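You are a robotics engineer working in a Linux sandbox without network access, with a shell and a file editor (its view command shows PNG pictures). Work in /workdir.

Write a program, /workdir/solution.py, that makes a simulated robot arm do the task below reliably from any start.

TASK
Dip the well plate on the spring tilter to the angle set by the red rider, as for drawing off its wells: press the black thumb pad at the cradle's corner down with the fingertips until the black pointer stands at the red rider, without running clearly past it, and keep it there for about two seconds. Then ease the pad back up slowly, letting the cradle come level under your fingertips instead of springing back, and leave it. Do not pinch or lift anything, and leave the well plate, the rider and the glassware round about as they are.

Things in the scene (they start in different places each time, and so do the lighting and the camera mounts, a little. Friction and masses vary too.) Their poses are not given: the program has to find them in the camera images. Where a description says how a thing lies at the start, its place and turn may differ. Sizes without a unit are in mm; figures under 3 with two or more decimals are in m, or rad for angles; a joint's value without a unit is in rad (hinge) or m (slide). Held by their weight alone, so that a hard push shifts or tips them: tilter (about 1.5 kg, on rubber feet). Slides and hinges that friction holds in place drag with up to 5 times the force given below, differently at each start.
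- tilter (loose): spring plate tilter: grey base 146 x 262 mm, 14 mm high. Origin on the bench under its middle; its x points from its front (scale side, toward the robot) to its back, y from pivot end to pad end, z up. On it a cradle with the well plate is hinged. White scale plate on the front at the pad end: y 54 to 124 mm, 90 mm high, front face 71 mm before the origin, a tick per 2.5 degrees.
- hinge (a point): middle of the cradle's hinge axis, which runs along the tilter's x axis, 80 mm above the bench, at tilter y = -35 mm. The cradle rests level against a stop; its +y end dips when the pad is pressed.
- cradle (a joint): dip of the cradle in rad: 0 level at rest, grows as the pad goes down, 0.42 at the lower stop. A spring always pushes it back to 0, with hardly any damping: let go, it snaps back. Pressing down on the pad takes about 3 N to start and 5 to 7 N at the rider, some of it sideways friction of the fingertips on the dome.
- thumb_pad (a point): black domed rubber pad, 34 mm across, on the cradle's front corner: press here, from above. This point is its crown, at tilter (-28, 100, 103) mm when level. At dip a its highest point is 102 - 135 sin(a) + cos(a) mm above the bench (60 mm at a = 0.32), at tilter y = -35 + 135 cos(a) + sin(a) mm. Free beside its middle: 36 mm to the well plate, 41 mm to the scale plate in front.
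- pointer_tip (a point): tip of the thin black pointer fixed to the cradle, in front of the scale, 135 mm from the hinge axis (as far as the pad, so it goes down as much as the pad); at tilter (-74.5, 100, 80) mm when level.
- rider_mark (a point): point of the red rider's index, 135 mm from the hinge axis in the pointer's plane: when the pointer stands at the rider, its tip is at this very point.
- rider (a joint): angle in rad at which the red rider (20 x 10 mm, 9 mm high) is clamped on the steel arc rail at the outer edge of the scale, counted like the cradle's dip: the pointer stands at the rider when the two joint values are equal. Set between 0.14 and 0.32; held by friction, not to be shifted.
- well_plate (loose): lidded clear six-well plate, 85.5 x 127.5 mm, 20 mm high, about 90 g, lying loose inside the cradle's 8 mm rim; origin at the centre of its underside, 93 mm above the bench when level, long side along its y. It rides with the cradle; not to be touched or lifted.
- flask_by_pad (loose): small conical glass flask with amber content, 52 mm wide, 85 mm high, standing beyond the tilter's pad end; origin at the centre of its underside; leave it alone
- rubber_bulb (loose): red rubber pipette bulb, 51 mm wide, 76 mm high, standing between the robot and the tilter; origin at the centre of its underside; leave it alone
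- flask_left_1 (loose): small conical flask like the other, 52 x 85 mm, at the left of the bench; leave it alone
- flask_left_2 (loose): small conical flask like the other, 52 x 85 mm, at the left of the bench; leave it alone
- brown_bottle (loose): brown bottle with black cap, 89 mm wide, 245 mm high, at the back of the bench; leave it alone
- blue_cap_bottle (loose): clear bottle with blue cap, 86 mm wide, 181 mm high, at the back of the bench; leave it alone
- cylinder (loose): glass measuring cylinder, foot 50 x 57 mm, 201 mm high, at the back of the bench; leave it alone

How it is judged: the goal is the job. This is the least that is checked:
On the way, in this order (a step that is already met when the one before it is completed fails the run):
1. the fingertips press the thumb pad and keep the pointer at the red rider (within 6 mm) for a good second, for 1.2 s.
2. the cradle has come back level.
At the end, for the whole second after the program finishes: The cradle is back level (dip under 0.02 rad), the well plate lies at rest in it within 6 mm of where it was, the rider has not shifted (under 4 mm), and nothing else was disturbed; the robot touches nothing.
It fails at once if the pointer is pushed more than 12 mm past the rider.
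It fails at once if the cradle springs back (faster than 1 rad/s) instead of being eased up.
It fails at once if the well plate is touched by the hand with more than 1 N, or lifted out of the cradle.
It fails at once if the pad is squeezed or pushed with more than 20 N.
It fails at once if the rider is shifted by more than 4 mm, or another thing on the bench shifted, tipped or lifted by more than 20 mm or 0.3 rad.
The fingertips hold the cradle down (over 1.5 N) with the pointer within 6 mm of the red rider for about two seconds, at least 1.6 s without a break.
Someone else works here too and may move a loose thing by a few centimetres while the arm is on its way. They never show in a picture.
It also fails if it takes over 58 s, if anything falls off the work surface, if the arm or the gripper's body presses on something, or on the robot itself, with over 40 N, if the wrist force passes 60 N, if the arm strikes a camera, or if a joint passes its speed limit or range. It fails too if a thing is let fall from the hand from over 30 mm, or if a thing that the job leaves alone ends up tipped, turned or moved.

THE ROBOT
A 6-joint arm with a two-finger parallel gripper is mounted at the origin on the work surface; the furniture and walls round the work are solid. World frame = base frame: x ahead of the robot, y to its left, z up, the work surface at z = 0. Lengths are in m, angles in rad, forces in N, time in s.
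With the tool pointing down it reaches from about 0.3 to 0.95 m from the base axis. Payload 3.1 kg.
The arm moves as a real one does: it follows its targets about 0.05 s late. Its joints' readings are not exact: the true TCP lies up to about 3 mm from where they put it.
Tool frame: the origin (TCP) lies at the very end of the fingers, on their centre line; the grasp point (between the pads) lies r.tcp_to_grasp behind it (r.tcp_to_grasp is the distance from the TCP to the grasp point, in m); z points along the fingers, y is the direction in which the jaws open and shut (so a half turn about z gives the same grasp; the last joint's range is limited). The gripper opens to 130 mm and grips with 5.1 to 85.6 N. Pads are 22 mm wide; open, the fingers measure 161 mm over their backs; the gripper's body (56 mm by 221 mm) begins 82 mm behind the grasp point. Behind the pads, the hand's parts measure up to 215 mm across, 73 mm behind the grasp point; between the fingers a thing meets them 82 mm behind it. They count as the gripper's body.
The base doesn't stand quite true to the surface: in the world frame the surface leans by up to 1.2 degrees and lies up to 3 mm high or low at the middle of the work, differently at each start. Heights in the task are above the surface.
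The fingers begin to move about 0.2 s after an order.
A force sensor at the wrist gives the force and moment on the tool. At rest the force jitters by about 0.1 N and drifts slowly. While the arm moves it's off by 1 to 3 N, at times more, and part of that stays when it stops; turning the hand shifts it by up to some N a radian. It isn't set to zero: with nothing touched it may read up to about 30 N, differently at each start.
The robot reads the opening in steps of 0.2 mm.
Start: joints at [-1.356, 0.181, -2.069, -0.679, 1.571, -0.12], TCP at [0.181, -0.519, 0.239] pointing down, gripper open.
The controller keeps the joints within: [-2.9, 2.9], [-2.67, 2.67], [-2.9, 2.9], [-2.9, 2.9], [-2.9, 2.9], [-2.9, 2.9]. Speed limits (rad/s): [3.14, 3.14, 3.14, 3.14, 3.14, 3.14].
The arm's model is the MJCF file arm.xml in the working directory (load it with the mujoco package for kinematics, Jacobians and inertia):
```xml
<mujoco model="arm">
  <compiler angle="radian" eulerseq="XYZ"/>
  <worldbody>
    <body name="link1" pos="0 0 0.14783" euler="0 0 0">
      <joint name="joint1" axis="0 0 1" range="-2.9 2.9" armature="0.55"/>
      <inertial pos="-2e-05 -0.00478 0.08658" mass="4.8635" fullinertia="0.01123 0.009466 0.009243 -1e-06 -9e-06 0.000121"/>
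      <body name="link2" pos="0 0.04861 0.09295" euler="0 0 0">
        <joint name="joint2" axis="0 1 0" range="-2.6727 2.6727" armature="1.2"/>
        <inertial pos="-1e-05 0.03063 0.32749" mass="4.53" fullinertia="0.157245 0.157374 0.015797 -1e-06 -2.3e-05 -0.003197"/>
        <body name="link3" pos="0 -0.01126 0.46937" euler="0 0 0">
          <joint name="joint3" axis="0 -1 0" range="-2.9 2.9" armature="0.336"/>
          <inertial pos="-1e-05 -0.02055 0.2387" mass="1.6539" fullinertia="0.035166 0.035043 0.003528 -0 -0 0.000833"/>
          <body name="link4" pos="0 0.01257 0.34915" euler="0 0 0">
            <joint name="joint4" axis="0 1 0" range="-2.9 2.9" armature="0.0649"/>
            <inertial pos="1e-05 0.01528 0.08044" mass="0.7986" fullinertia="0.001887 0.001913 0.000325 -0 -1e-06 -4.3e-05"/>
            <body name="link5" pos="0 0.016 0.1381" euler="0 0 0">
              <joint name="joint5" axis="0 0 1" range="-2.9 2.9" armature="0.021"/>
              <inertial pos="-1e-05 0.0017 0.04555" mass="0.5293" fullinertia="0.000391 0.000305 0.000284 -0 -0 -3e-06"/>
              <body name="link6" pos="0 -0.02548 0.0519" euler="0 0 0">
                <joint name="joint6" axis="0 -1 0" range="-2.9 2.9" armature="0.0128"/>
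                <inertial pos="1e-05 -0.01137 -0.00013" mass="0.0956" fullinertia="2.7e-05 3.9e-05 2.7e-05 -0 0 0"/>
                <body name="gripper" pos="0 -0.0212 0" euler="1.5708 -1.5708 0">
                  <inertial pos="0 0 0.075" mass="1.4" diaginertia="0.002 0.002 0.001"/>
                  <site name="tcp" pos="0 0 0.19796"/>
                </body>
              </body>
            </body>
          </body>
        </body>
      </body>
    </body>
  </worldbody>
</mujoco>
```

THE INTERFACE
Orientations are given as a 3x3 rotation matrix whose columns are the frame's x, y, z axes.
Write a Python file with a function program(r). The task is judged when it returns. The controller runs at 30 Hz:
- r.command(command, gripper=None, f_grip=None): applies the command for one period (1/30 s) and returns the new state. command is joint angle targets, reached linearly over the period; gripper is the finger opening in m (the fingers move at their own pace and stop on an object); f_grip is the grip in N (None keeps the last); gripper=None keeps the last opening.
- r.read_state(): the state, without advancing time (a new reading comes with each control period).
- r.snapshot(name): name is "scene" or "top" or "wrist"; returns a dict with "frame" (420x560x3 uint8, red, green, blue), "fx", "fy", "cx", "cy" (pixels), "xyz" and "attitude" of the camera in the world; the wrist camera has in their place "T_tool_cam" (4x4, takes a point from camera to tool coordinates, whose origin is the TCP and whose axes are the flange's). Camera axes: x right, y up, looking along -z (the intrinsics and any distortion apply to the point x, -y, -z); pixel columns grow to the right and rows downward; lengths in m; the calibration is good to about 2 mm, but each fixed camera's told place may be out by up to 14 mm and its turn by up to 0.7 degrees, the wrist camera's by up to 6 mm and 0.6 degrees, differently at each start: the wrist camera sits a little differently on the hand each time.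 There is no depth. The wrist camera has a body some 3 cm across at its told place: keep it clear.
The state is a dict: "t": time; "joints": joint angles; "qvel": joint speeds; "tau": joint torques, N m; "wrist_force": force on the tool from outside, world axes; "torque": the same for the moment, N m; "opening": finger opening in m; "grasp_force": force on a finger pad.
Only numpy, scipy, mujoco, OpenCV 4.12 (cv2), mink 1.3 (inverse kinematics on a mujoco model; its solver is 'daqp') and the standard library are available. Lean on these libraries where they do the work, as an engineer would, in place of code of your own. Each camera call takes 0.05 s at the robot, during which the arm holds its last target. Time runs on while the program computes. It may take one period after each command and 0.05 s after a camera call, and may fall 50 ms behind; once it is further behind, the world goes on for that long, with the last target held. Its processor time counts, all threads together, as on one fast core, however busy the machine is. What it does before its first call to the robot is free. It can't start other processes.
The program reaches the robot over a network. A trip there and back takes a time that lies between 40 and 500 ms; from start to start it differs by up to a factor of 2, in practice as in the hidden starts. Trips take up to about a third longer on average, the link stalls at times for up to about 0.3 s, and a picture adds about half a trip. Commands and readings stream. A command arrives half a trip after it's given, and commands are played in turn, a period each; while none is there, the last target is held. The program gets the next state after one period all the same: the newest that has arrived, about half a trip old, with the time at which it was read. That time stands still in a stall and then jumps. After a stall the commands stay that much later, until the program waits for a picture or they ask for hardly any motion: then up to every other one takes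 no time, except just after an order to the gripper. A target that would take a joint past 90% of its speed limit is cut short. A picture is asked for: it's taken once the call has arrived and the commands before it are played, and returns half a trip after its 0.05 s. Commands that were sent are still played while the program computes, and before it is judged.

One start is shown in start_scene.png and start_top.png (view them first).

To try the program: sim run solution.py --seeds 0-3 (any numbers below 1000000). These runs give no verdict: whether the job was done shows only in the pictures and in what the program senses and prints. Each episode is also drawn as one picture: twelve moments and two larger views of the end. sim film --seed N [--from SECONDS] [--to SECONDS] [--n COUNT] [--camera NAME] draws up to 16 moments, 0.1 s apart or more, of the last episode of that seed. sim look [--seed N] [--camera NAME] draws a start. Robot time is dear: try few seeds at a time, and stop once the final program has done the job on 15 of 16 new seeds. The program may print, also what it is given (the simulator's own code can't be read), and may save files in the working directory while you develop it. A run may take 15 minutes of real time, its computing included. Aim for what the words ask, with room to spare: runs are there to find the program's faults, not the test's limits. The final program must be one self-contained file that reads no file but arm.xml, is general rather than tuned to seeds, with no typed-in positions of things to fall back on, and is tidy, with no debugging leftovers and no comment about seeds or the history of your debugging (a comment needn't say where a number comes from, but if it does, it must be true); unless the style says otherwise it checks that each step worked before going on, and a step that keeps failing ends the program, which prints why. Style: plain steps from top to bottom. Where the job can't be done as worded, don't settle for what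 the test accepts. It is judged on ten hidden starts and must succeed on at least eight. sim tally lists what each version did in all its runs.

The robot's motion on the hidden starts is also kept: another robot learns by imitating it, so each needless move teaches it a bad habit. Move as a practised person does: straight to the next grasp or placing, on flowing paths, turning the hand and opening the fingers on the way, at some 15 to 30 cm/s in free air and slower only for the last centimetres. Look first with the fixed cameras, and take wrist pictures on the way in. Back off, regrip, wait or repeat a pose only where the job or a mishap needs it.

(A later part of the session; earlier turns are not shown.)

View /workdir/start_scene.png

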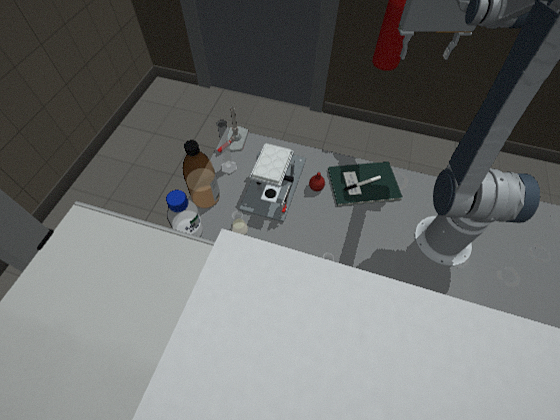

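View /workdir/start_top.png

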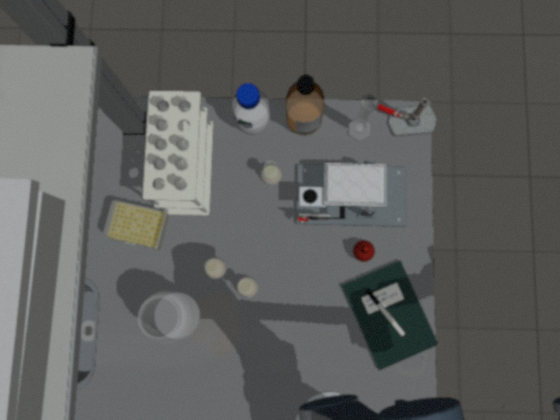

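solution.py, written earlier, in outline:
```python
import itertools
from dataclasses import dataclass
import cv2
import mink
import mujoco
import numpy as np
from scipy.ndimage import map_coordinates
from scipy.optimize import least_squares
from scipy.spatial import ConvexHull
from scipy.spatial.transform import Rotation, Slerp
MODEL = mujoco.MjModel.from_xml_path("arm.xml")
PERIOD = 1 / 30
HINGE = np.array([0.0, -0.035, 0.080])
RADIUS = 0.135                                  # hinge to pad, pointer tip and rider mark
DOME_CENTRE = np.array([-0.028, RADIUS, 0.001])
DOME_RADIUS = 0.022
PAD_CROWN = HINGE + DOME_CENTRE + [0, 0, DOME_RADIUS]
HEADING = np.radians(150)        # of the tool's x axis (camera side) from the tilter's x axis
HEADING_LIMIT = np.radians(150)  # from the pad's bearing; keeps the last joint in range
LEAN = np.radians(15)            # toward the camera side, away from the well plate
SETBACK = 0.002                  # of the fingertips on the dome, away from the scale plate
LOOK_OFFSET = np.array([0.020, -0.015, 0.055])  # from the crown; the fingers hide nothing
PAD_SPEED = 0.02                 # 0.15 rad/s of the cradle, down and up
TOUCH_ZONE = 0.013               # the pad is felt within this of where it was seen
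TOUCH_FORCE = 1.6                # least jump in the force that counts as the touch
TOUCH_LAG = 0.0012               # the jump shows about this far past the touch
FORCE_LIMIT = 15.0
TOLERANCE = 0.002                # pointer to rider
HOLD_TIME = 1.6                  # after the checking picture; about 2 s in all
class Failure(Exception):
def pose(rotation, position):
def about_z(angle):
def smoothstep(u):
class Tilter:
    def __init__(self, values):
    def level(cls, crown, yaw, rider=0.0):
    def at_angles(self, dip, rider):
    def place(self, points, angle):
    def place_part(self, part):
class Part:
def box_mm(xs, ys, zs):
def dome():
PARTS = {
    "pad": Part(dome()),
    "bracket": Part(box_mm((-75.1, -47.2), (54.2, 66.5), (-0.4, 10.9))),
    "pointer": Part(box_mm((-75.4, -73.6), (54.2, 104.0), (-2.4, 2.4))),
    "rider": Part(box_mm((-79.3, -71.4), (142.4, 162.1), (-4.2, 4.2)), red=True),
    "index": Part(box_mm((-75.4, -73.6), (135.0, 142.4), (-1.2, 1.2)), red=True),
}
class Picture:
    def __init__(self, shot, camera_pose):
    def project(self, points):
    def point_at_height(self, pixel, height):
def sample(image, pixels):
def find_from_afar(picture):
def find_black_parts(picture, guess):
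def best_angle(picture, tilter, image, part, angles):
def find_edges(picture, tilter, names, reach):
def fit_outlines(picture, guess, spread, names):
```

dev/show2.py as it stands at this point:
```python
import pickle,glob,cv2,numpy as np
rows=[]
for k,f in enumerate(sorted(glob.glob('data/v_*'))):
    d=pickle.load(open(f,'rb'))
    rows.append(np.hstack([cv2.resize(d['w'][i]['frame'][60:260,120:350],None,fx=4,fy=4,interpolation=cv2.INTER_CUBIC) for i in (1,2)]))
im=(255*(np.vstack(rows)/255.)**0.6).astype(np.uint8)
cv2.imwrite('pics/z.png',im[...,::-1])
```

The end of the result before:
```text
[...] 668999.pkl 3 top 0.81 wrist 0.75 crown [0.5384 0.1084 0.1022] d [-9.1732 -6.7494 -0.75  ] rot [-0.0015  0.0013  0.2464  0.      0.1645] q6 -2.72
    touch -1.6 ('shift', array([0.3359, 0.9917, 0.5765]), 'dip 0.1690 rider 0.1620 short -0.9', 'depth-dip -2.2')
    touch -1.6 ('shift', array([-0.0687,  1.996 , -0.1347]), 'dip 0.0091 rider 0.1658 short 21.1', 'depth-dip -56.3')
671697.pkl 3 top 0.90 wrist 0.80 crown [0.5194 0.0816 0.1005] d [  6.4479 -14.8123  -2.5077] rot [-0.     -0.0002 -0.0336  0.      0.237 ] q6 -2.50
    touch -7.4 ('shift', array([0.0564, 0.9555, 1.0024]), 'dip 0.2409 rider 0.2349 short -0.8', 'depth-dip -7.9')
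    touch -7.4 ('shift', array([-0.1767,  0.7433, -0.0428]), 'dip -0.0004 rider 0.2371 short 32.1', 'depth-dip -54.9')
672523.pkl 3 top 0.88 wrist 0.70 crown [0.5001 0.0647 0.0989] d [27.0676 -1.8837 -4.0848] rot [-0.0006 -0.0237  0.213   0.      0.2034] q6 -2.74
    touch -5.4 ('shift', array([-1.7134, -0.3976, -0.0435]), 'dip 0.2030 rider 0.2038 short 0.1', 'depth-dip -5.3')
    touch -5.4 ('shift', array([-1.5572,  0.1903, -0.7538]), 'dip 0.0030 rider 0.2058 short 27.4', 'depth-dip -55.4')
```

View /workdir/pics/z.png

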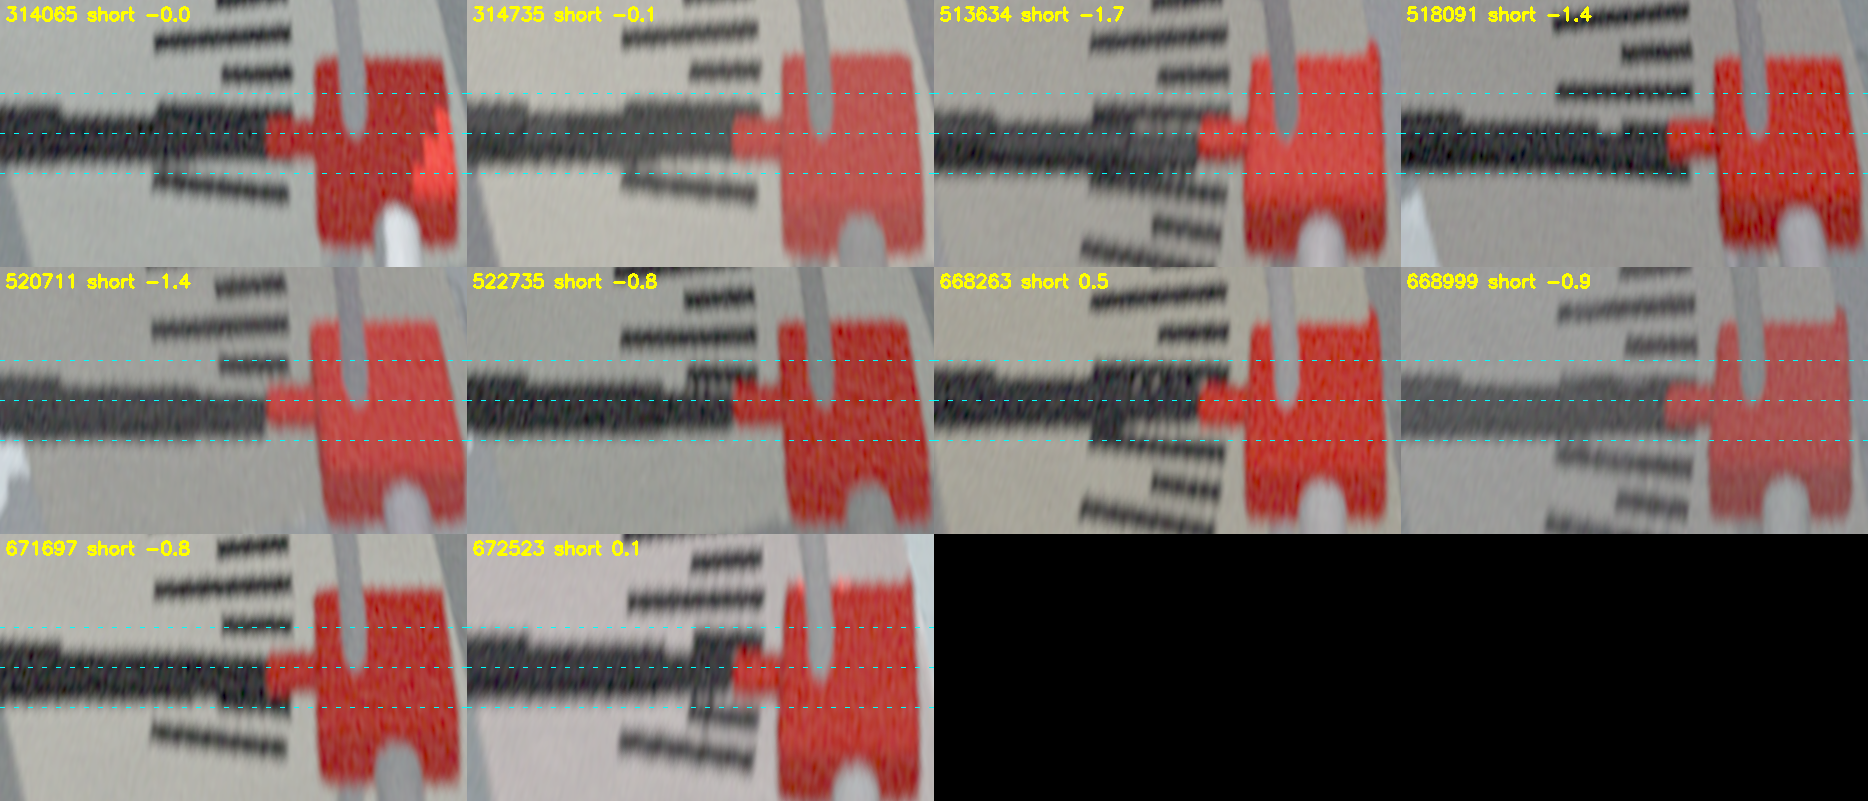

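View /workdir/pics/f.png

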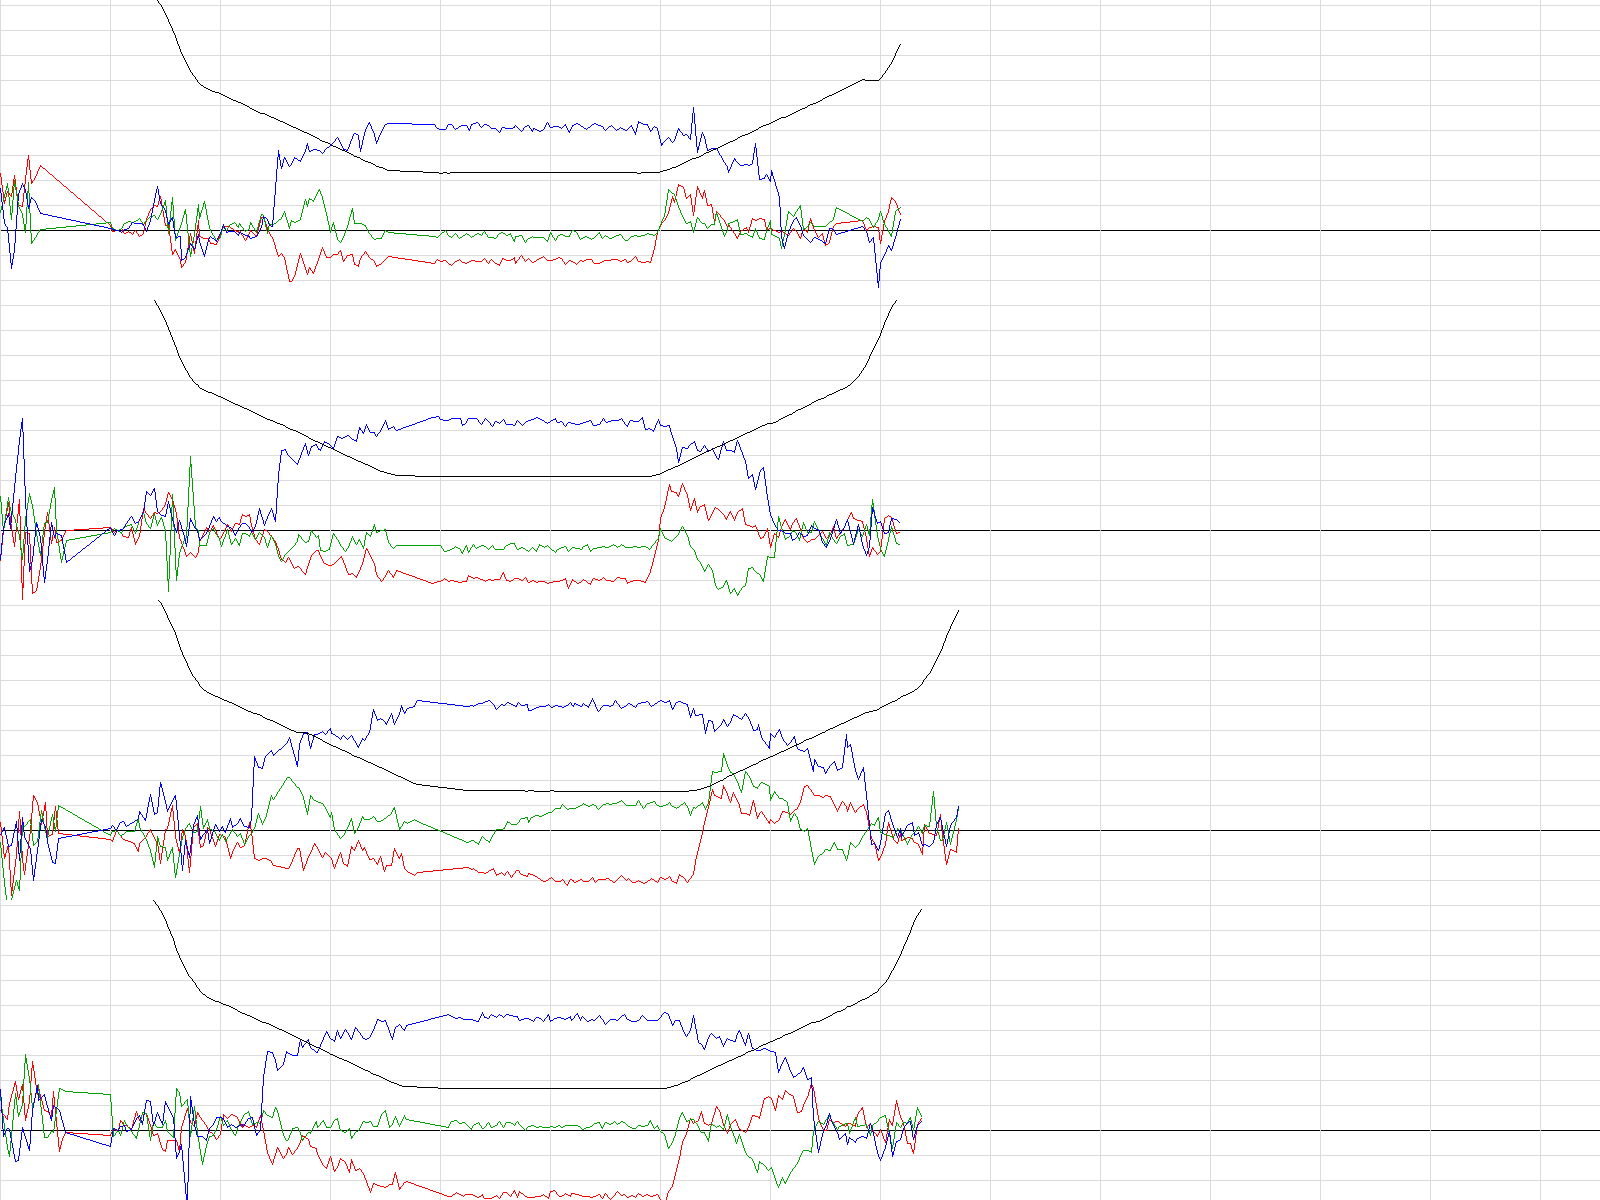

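```bash
cd /workdir; for s in 0 4 5 6 7 8 9 10 11; do sim film --seed $s --from 0 --to 7.5 --n 16 --camera top; done > /tmp/fl; cat /tmp/fl; cat > dev/moved.py <<'E'
import cv2,numpy as np,sys
out=[]
for l in open('/tmp/fl'):
    f=l.split()[-1]; im=cv2.imread(f); fr=[im[225*(i//4):225*(i//4+1),300*(i%4):300*(i%4+1)] for i in range(16)]
    a,b=(cv2.cvtColor(x,cv2.COLOR_BGR2GRAY) for x in (fr[0],fr[-1]))
    o=cv2.resize(np.dstack([a,a,b])[30:190,60:260],None,fx=3,fy=3,interpolation=cv2.INTER_CUBIC); cv2.putText(o,f[-10:],(5,20),0,.7,(0,255,255),2); out.append(o)
while len(out)%3: out.append(out[0]*0)
cv2.imwrite('pics/z.png',np.vstack([np.hstack(out[i:i+3]) for i in range(0,len(out),3)]))
E
python dev/moved.py
```

View /workdir/pics/z.png

```text
picture: /workdir/pics/part_1_0.png
picture: /workdir/pics/part_2_4.png
picture: /workdir/pics/part_3_5.png
picture: /workdir/pics/part_4_6.png
picture: /workdir/pics/part_5_7.png
picture: /workdir/pics/part_6_8.png
picture: /workdir/pics/part_7_9.png
picture: /workdir/pics/part_8_10.png
picture: /workdir/pics/part_9_11.png
```

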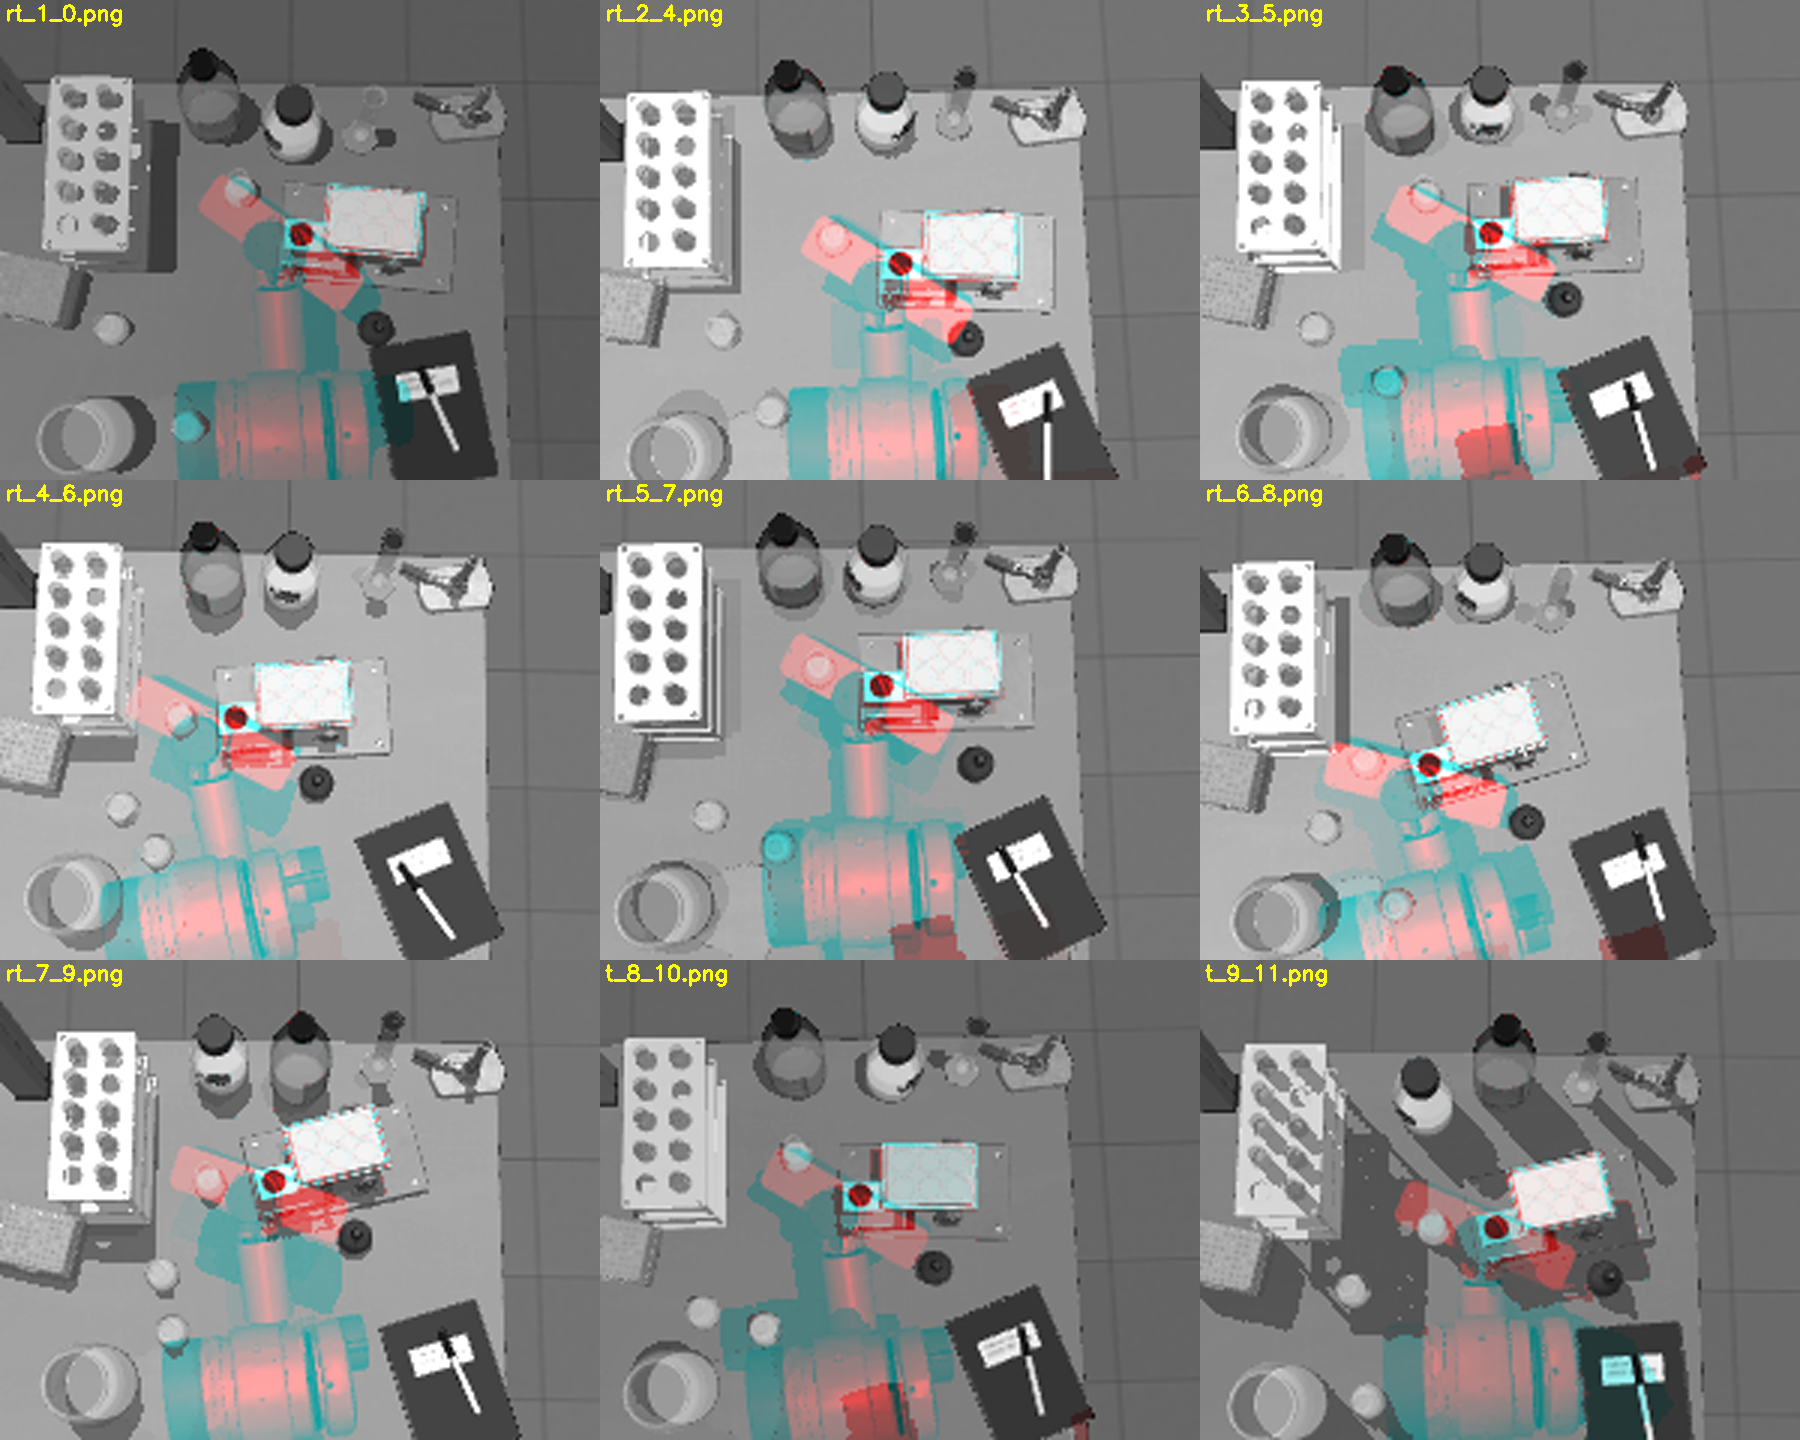

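```bash
cd /workdir; cat > dev/rack.py <<'E'
import sys;sys.path.insert(0,'.')
from solution import *
import pickle,glob
np.set_printoptions(precision=3,suppress=True)
class R:
    def read_state(s): return {'joints':np.array([-1.356, 0.181, -2.069, -0.679, 1.571, -0.12]),'t':0}
arm=Arm(R()); ims=[]
F=sorted(glob.glob('data/r_*'))
for f in (F[3],F[6],F[1]):
    log,shots=pickle.load(open(f,'rb')); x=shots[0][1]; p=Picture(x,pose(x['attitude'],x['xyz']))
    X,Y=np.meshgrid(np.arange(.85,.25,-.0007),np.arange(.55,.1,-.0007),indexing='ij')
    im=cv2.remap(p.frame,p.project(np.stack([X,Y,X*0],-1)).astype(np.float32),None,cv2.INTER_CUBIC)
    for y in np.arange(.15,.55,.05): cv2.putText(im,'|%.2f'%y,(int((.55-y)/.0007)-2,20),0,.5,(255,255,0))
    T=arm.tool_pose(shots[2][2]); B=box_mm((-28,28),(-110,110),(-93,-93))@T[:3,:3].T+T[:3,3]; print(B[::2],x['xyz'])
    cv2.polylines(im,[cv2.convexHull(np.c_[(.55-B[:,1])/.0007,(.85-B[:,0])/.0007].astype(np.int32))],True,(255,0,0),2); ims.append(im)
cv2.imwrite('pics/z.png',np.hstack(ims)[...,::-1])
E
python dev/rack.py; sim film --seed 6 --from 6 --to 9 --n 2 --camera scene
```

View /workdir/pics/z.png

```text
[[0.458 0.039 0.166]
 [0.555 0.237 0.166]
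 [0.41  0.063 0.152]
 [0.506 0.261 0.152]] [0.302 0.081 1.415]
[[0.428 0.042 0.18 ]
 [0.488 0.254 0.18 ]
 [0.376 0.057 0.165]
 [0.436 0.268 0.165]] [0.286 0.108 1.404]
[[ 0.436 -0.03   0.169]
 [ 0.495  0.182  0.169]
 [ 0.384 -0.016  0.155]
 [ 0.443  0.196  0.155]] [0.32  0.109 1.381]
picture: /workdir/pics/part_10_6.png
```

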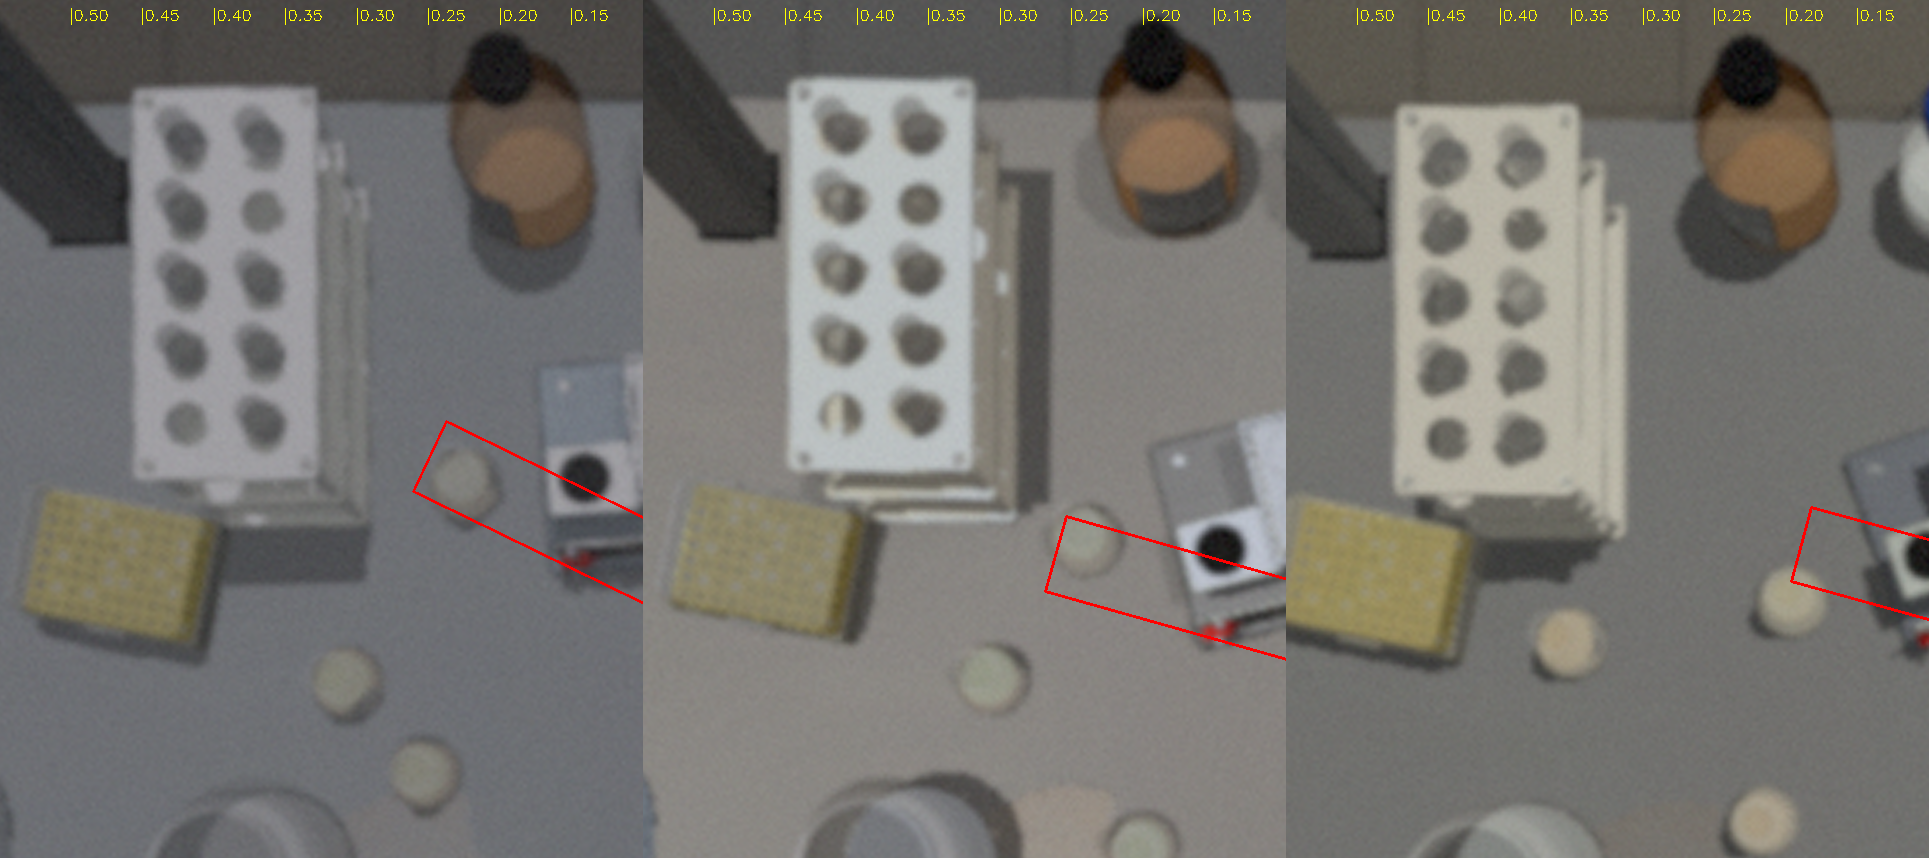

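```bash
cd /workdir; mkdir -p looks; time (for s in $(seq 100 179); do f=$(sim look --seed $s --camera top | awk '{print $2}'); mv $f looks/top_$s.png; done); cat > dev/survey.py <<'E'
import sys;sys.path.insert(0,'.')
from solution import *
import pickle,glob
d=pickle.load(open(sorted(glob.glob('data/g_*'))[0],'rb'))['top']
mm=cv2.minMaxLoc; sc=[]
def spy(x): o=mm(x); sc.append(o[1]); return o
cv2.minMaxLoc=spy
ref=cv2.imread('looks/top_100.png',0); rows=[]
for f in sorted(glob.glob('looks/top_*')):
    im=cv2.imread(f); d['frame']=im[...,::-1].copy(); p=Picture(d,pose(d['attitude'],d['xyz'])); sc.clear()
    t=find_from_afar(p); u=p.project(t.crown)
    g=im.min(2).astype(float); band=np.median(g[115:175],0); e=band[:-3]-band[3:]; k=150+np.argmax(e[150:int(u[0])-45])+1.5
    rows.append((u[0]-k,f,max(sc),np.degrees(t.yaw),u,t.crown))
rows.sort(key=lambda r:r[0])
print(np.round([r[0] for r in rows])); print('score',np.sort([r[2] for r in rows])[:5],'yaw',np.sort(np.round([r[3] for r in rows])))
ims=[]
for r in rows[:8]:
    o=cv2.resize(cv2.imread(r[1])[70:290,130:370],None,fx=2,fy=2,interpolation=cv2.INTER_CUBIC); cv2.putText(o,'%s %d'%(r[1][-7:-4],r[0]),(5,20),0,.7,(0,255,255),2); ims.append(o)
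cv2.imwrite('pics/z.png',np.vstack([np.hstack(ims[:4]),np.hstack(ims[4:])]))
E
python dev/survey.py
```

View /workdir/pics/z.png

```text
[ 60.  62.  64.  66.  69.  71.  72.  72.  73.  73.  74.  74.  76.  77.
  77.  77.  77.  78.  79.  79.  81.  82.  82.  83.  85.  86.  88.  89.
  90.  90.  91.  91.  92.  94.  94.  94.  95.  95.  96.  97.  97.  99.
 100. 100. 100. 101. 102. 103. 103. 103. 104. 105. 107. 108. 108. 109.
 110. 113. 113. 114. 114. 117. 118. 119. 120. 120. 121. 123. 123. 123.
 123. 125. 127. 127. 130. 130. 132. 134. 135. 139.]
score [0.78269923 0.78574115 0.78766257 0.79567087 0.79708099] yaw [-6. -3. -3. -3. -3. -3. -3. -3. -3. -3.  0.  0.  0.  0.  0.  0.  0.  0.
  0.  0.  0.  3.  3.  3.  3.  3.  3.  3.  3.  3.  3.  6.  6.  6.  6.  6.
  6.  6.  6.  6.  9.  9.  9.  9.  9.  9.  9.  9.  9.  9. 12. 12. 12. 12.
 12. 12. 12. 12. 12. 12. 15. 15. 15. 15. 15. 15. 15. 15. 15. 15. 15. 18.
 18. 18. 18. 18. 18. 18. 21. 21.]

real	6m3.552s
user	0m3.277s
sys	0m0.961s
```

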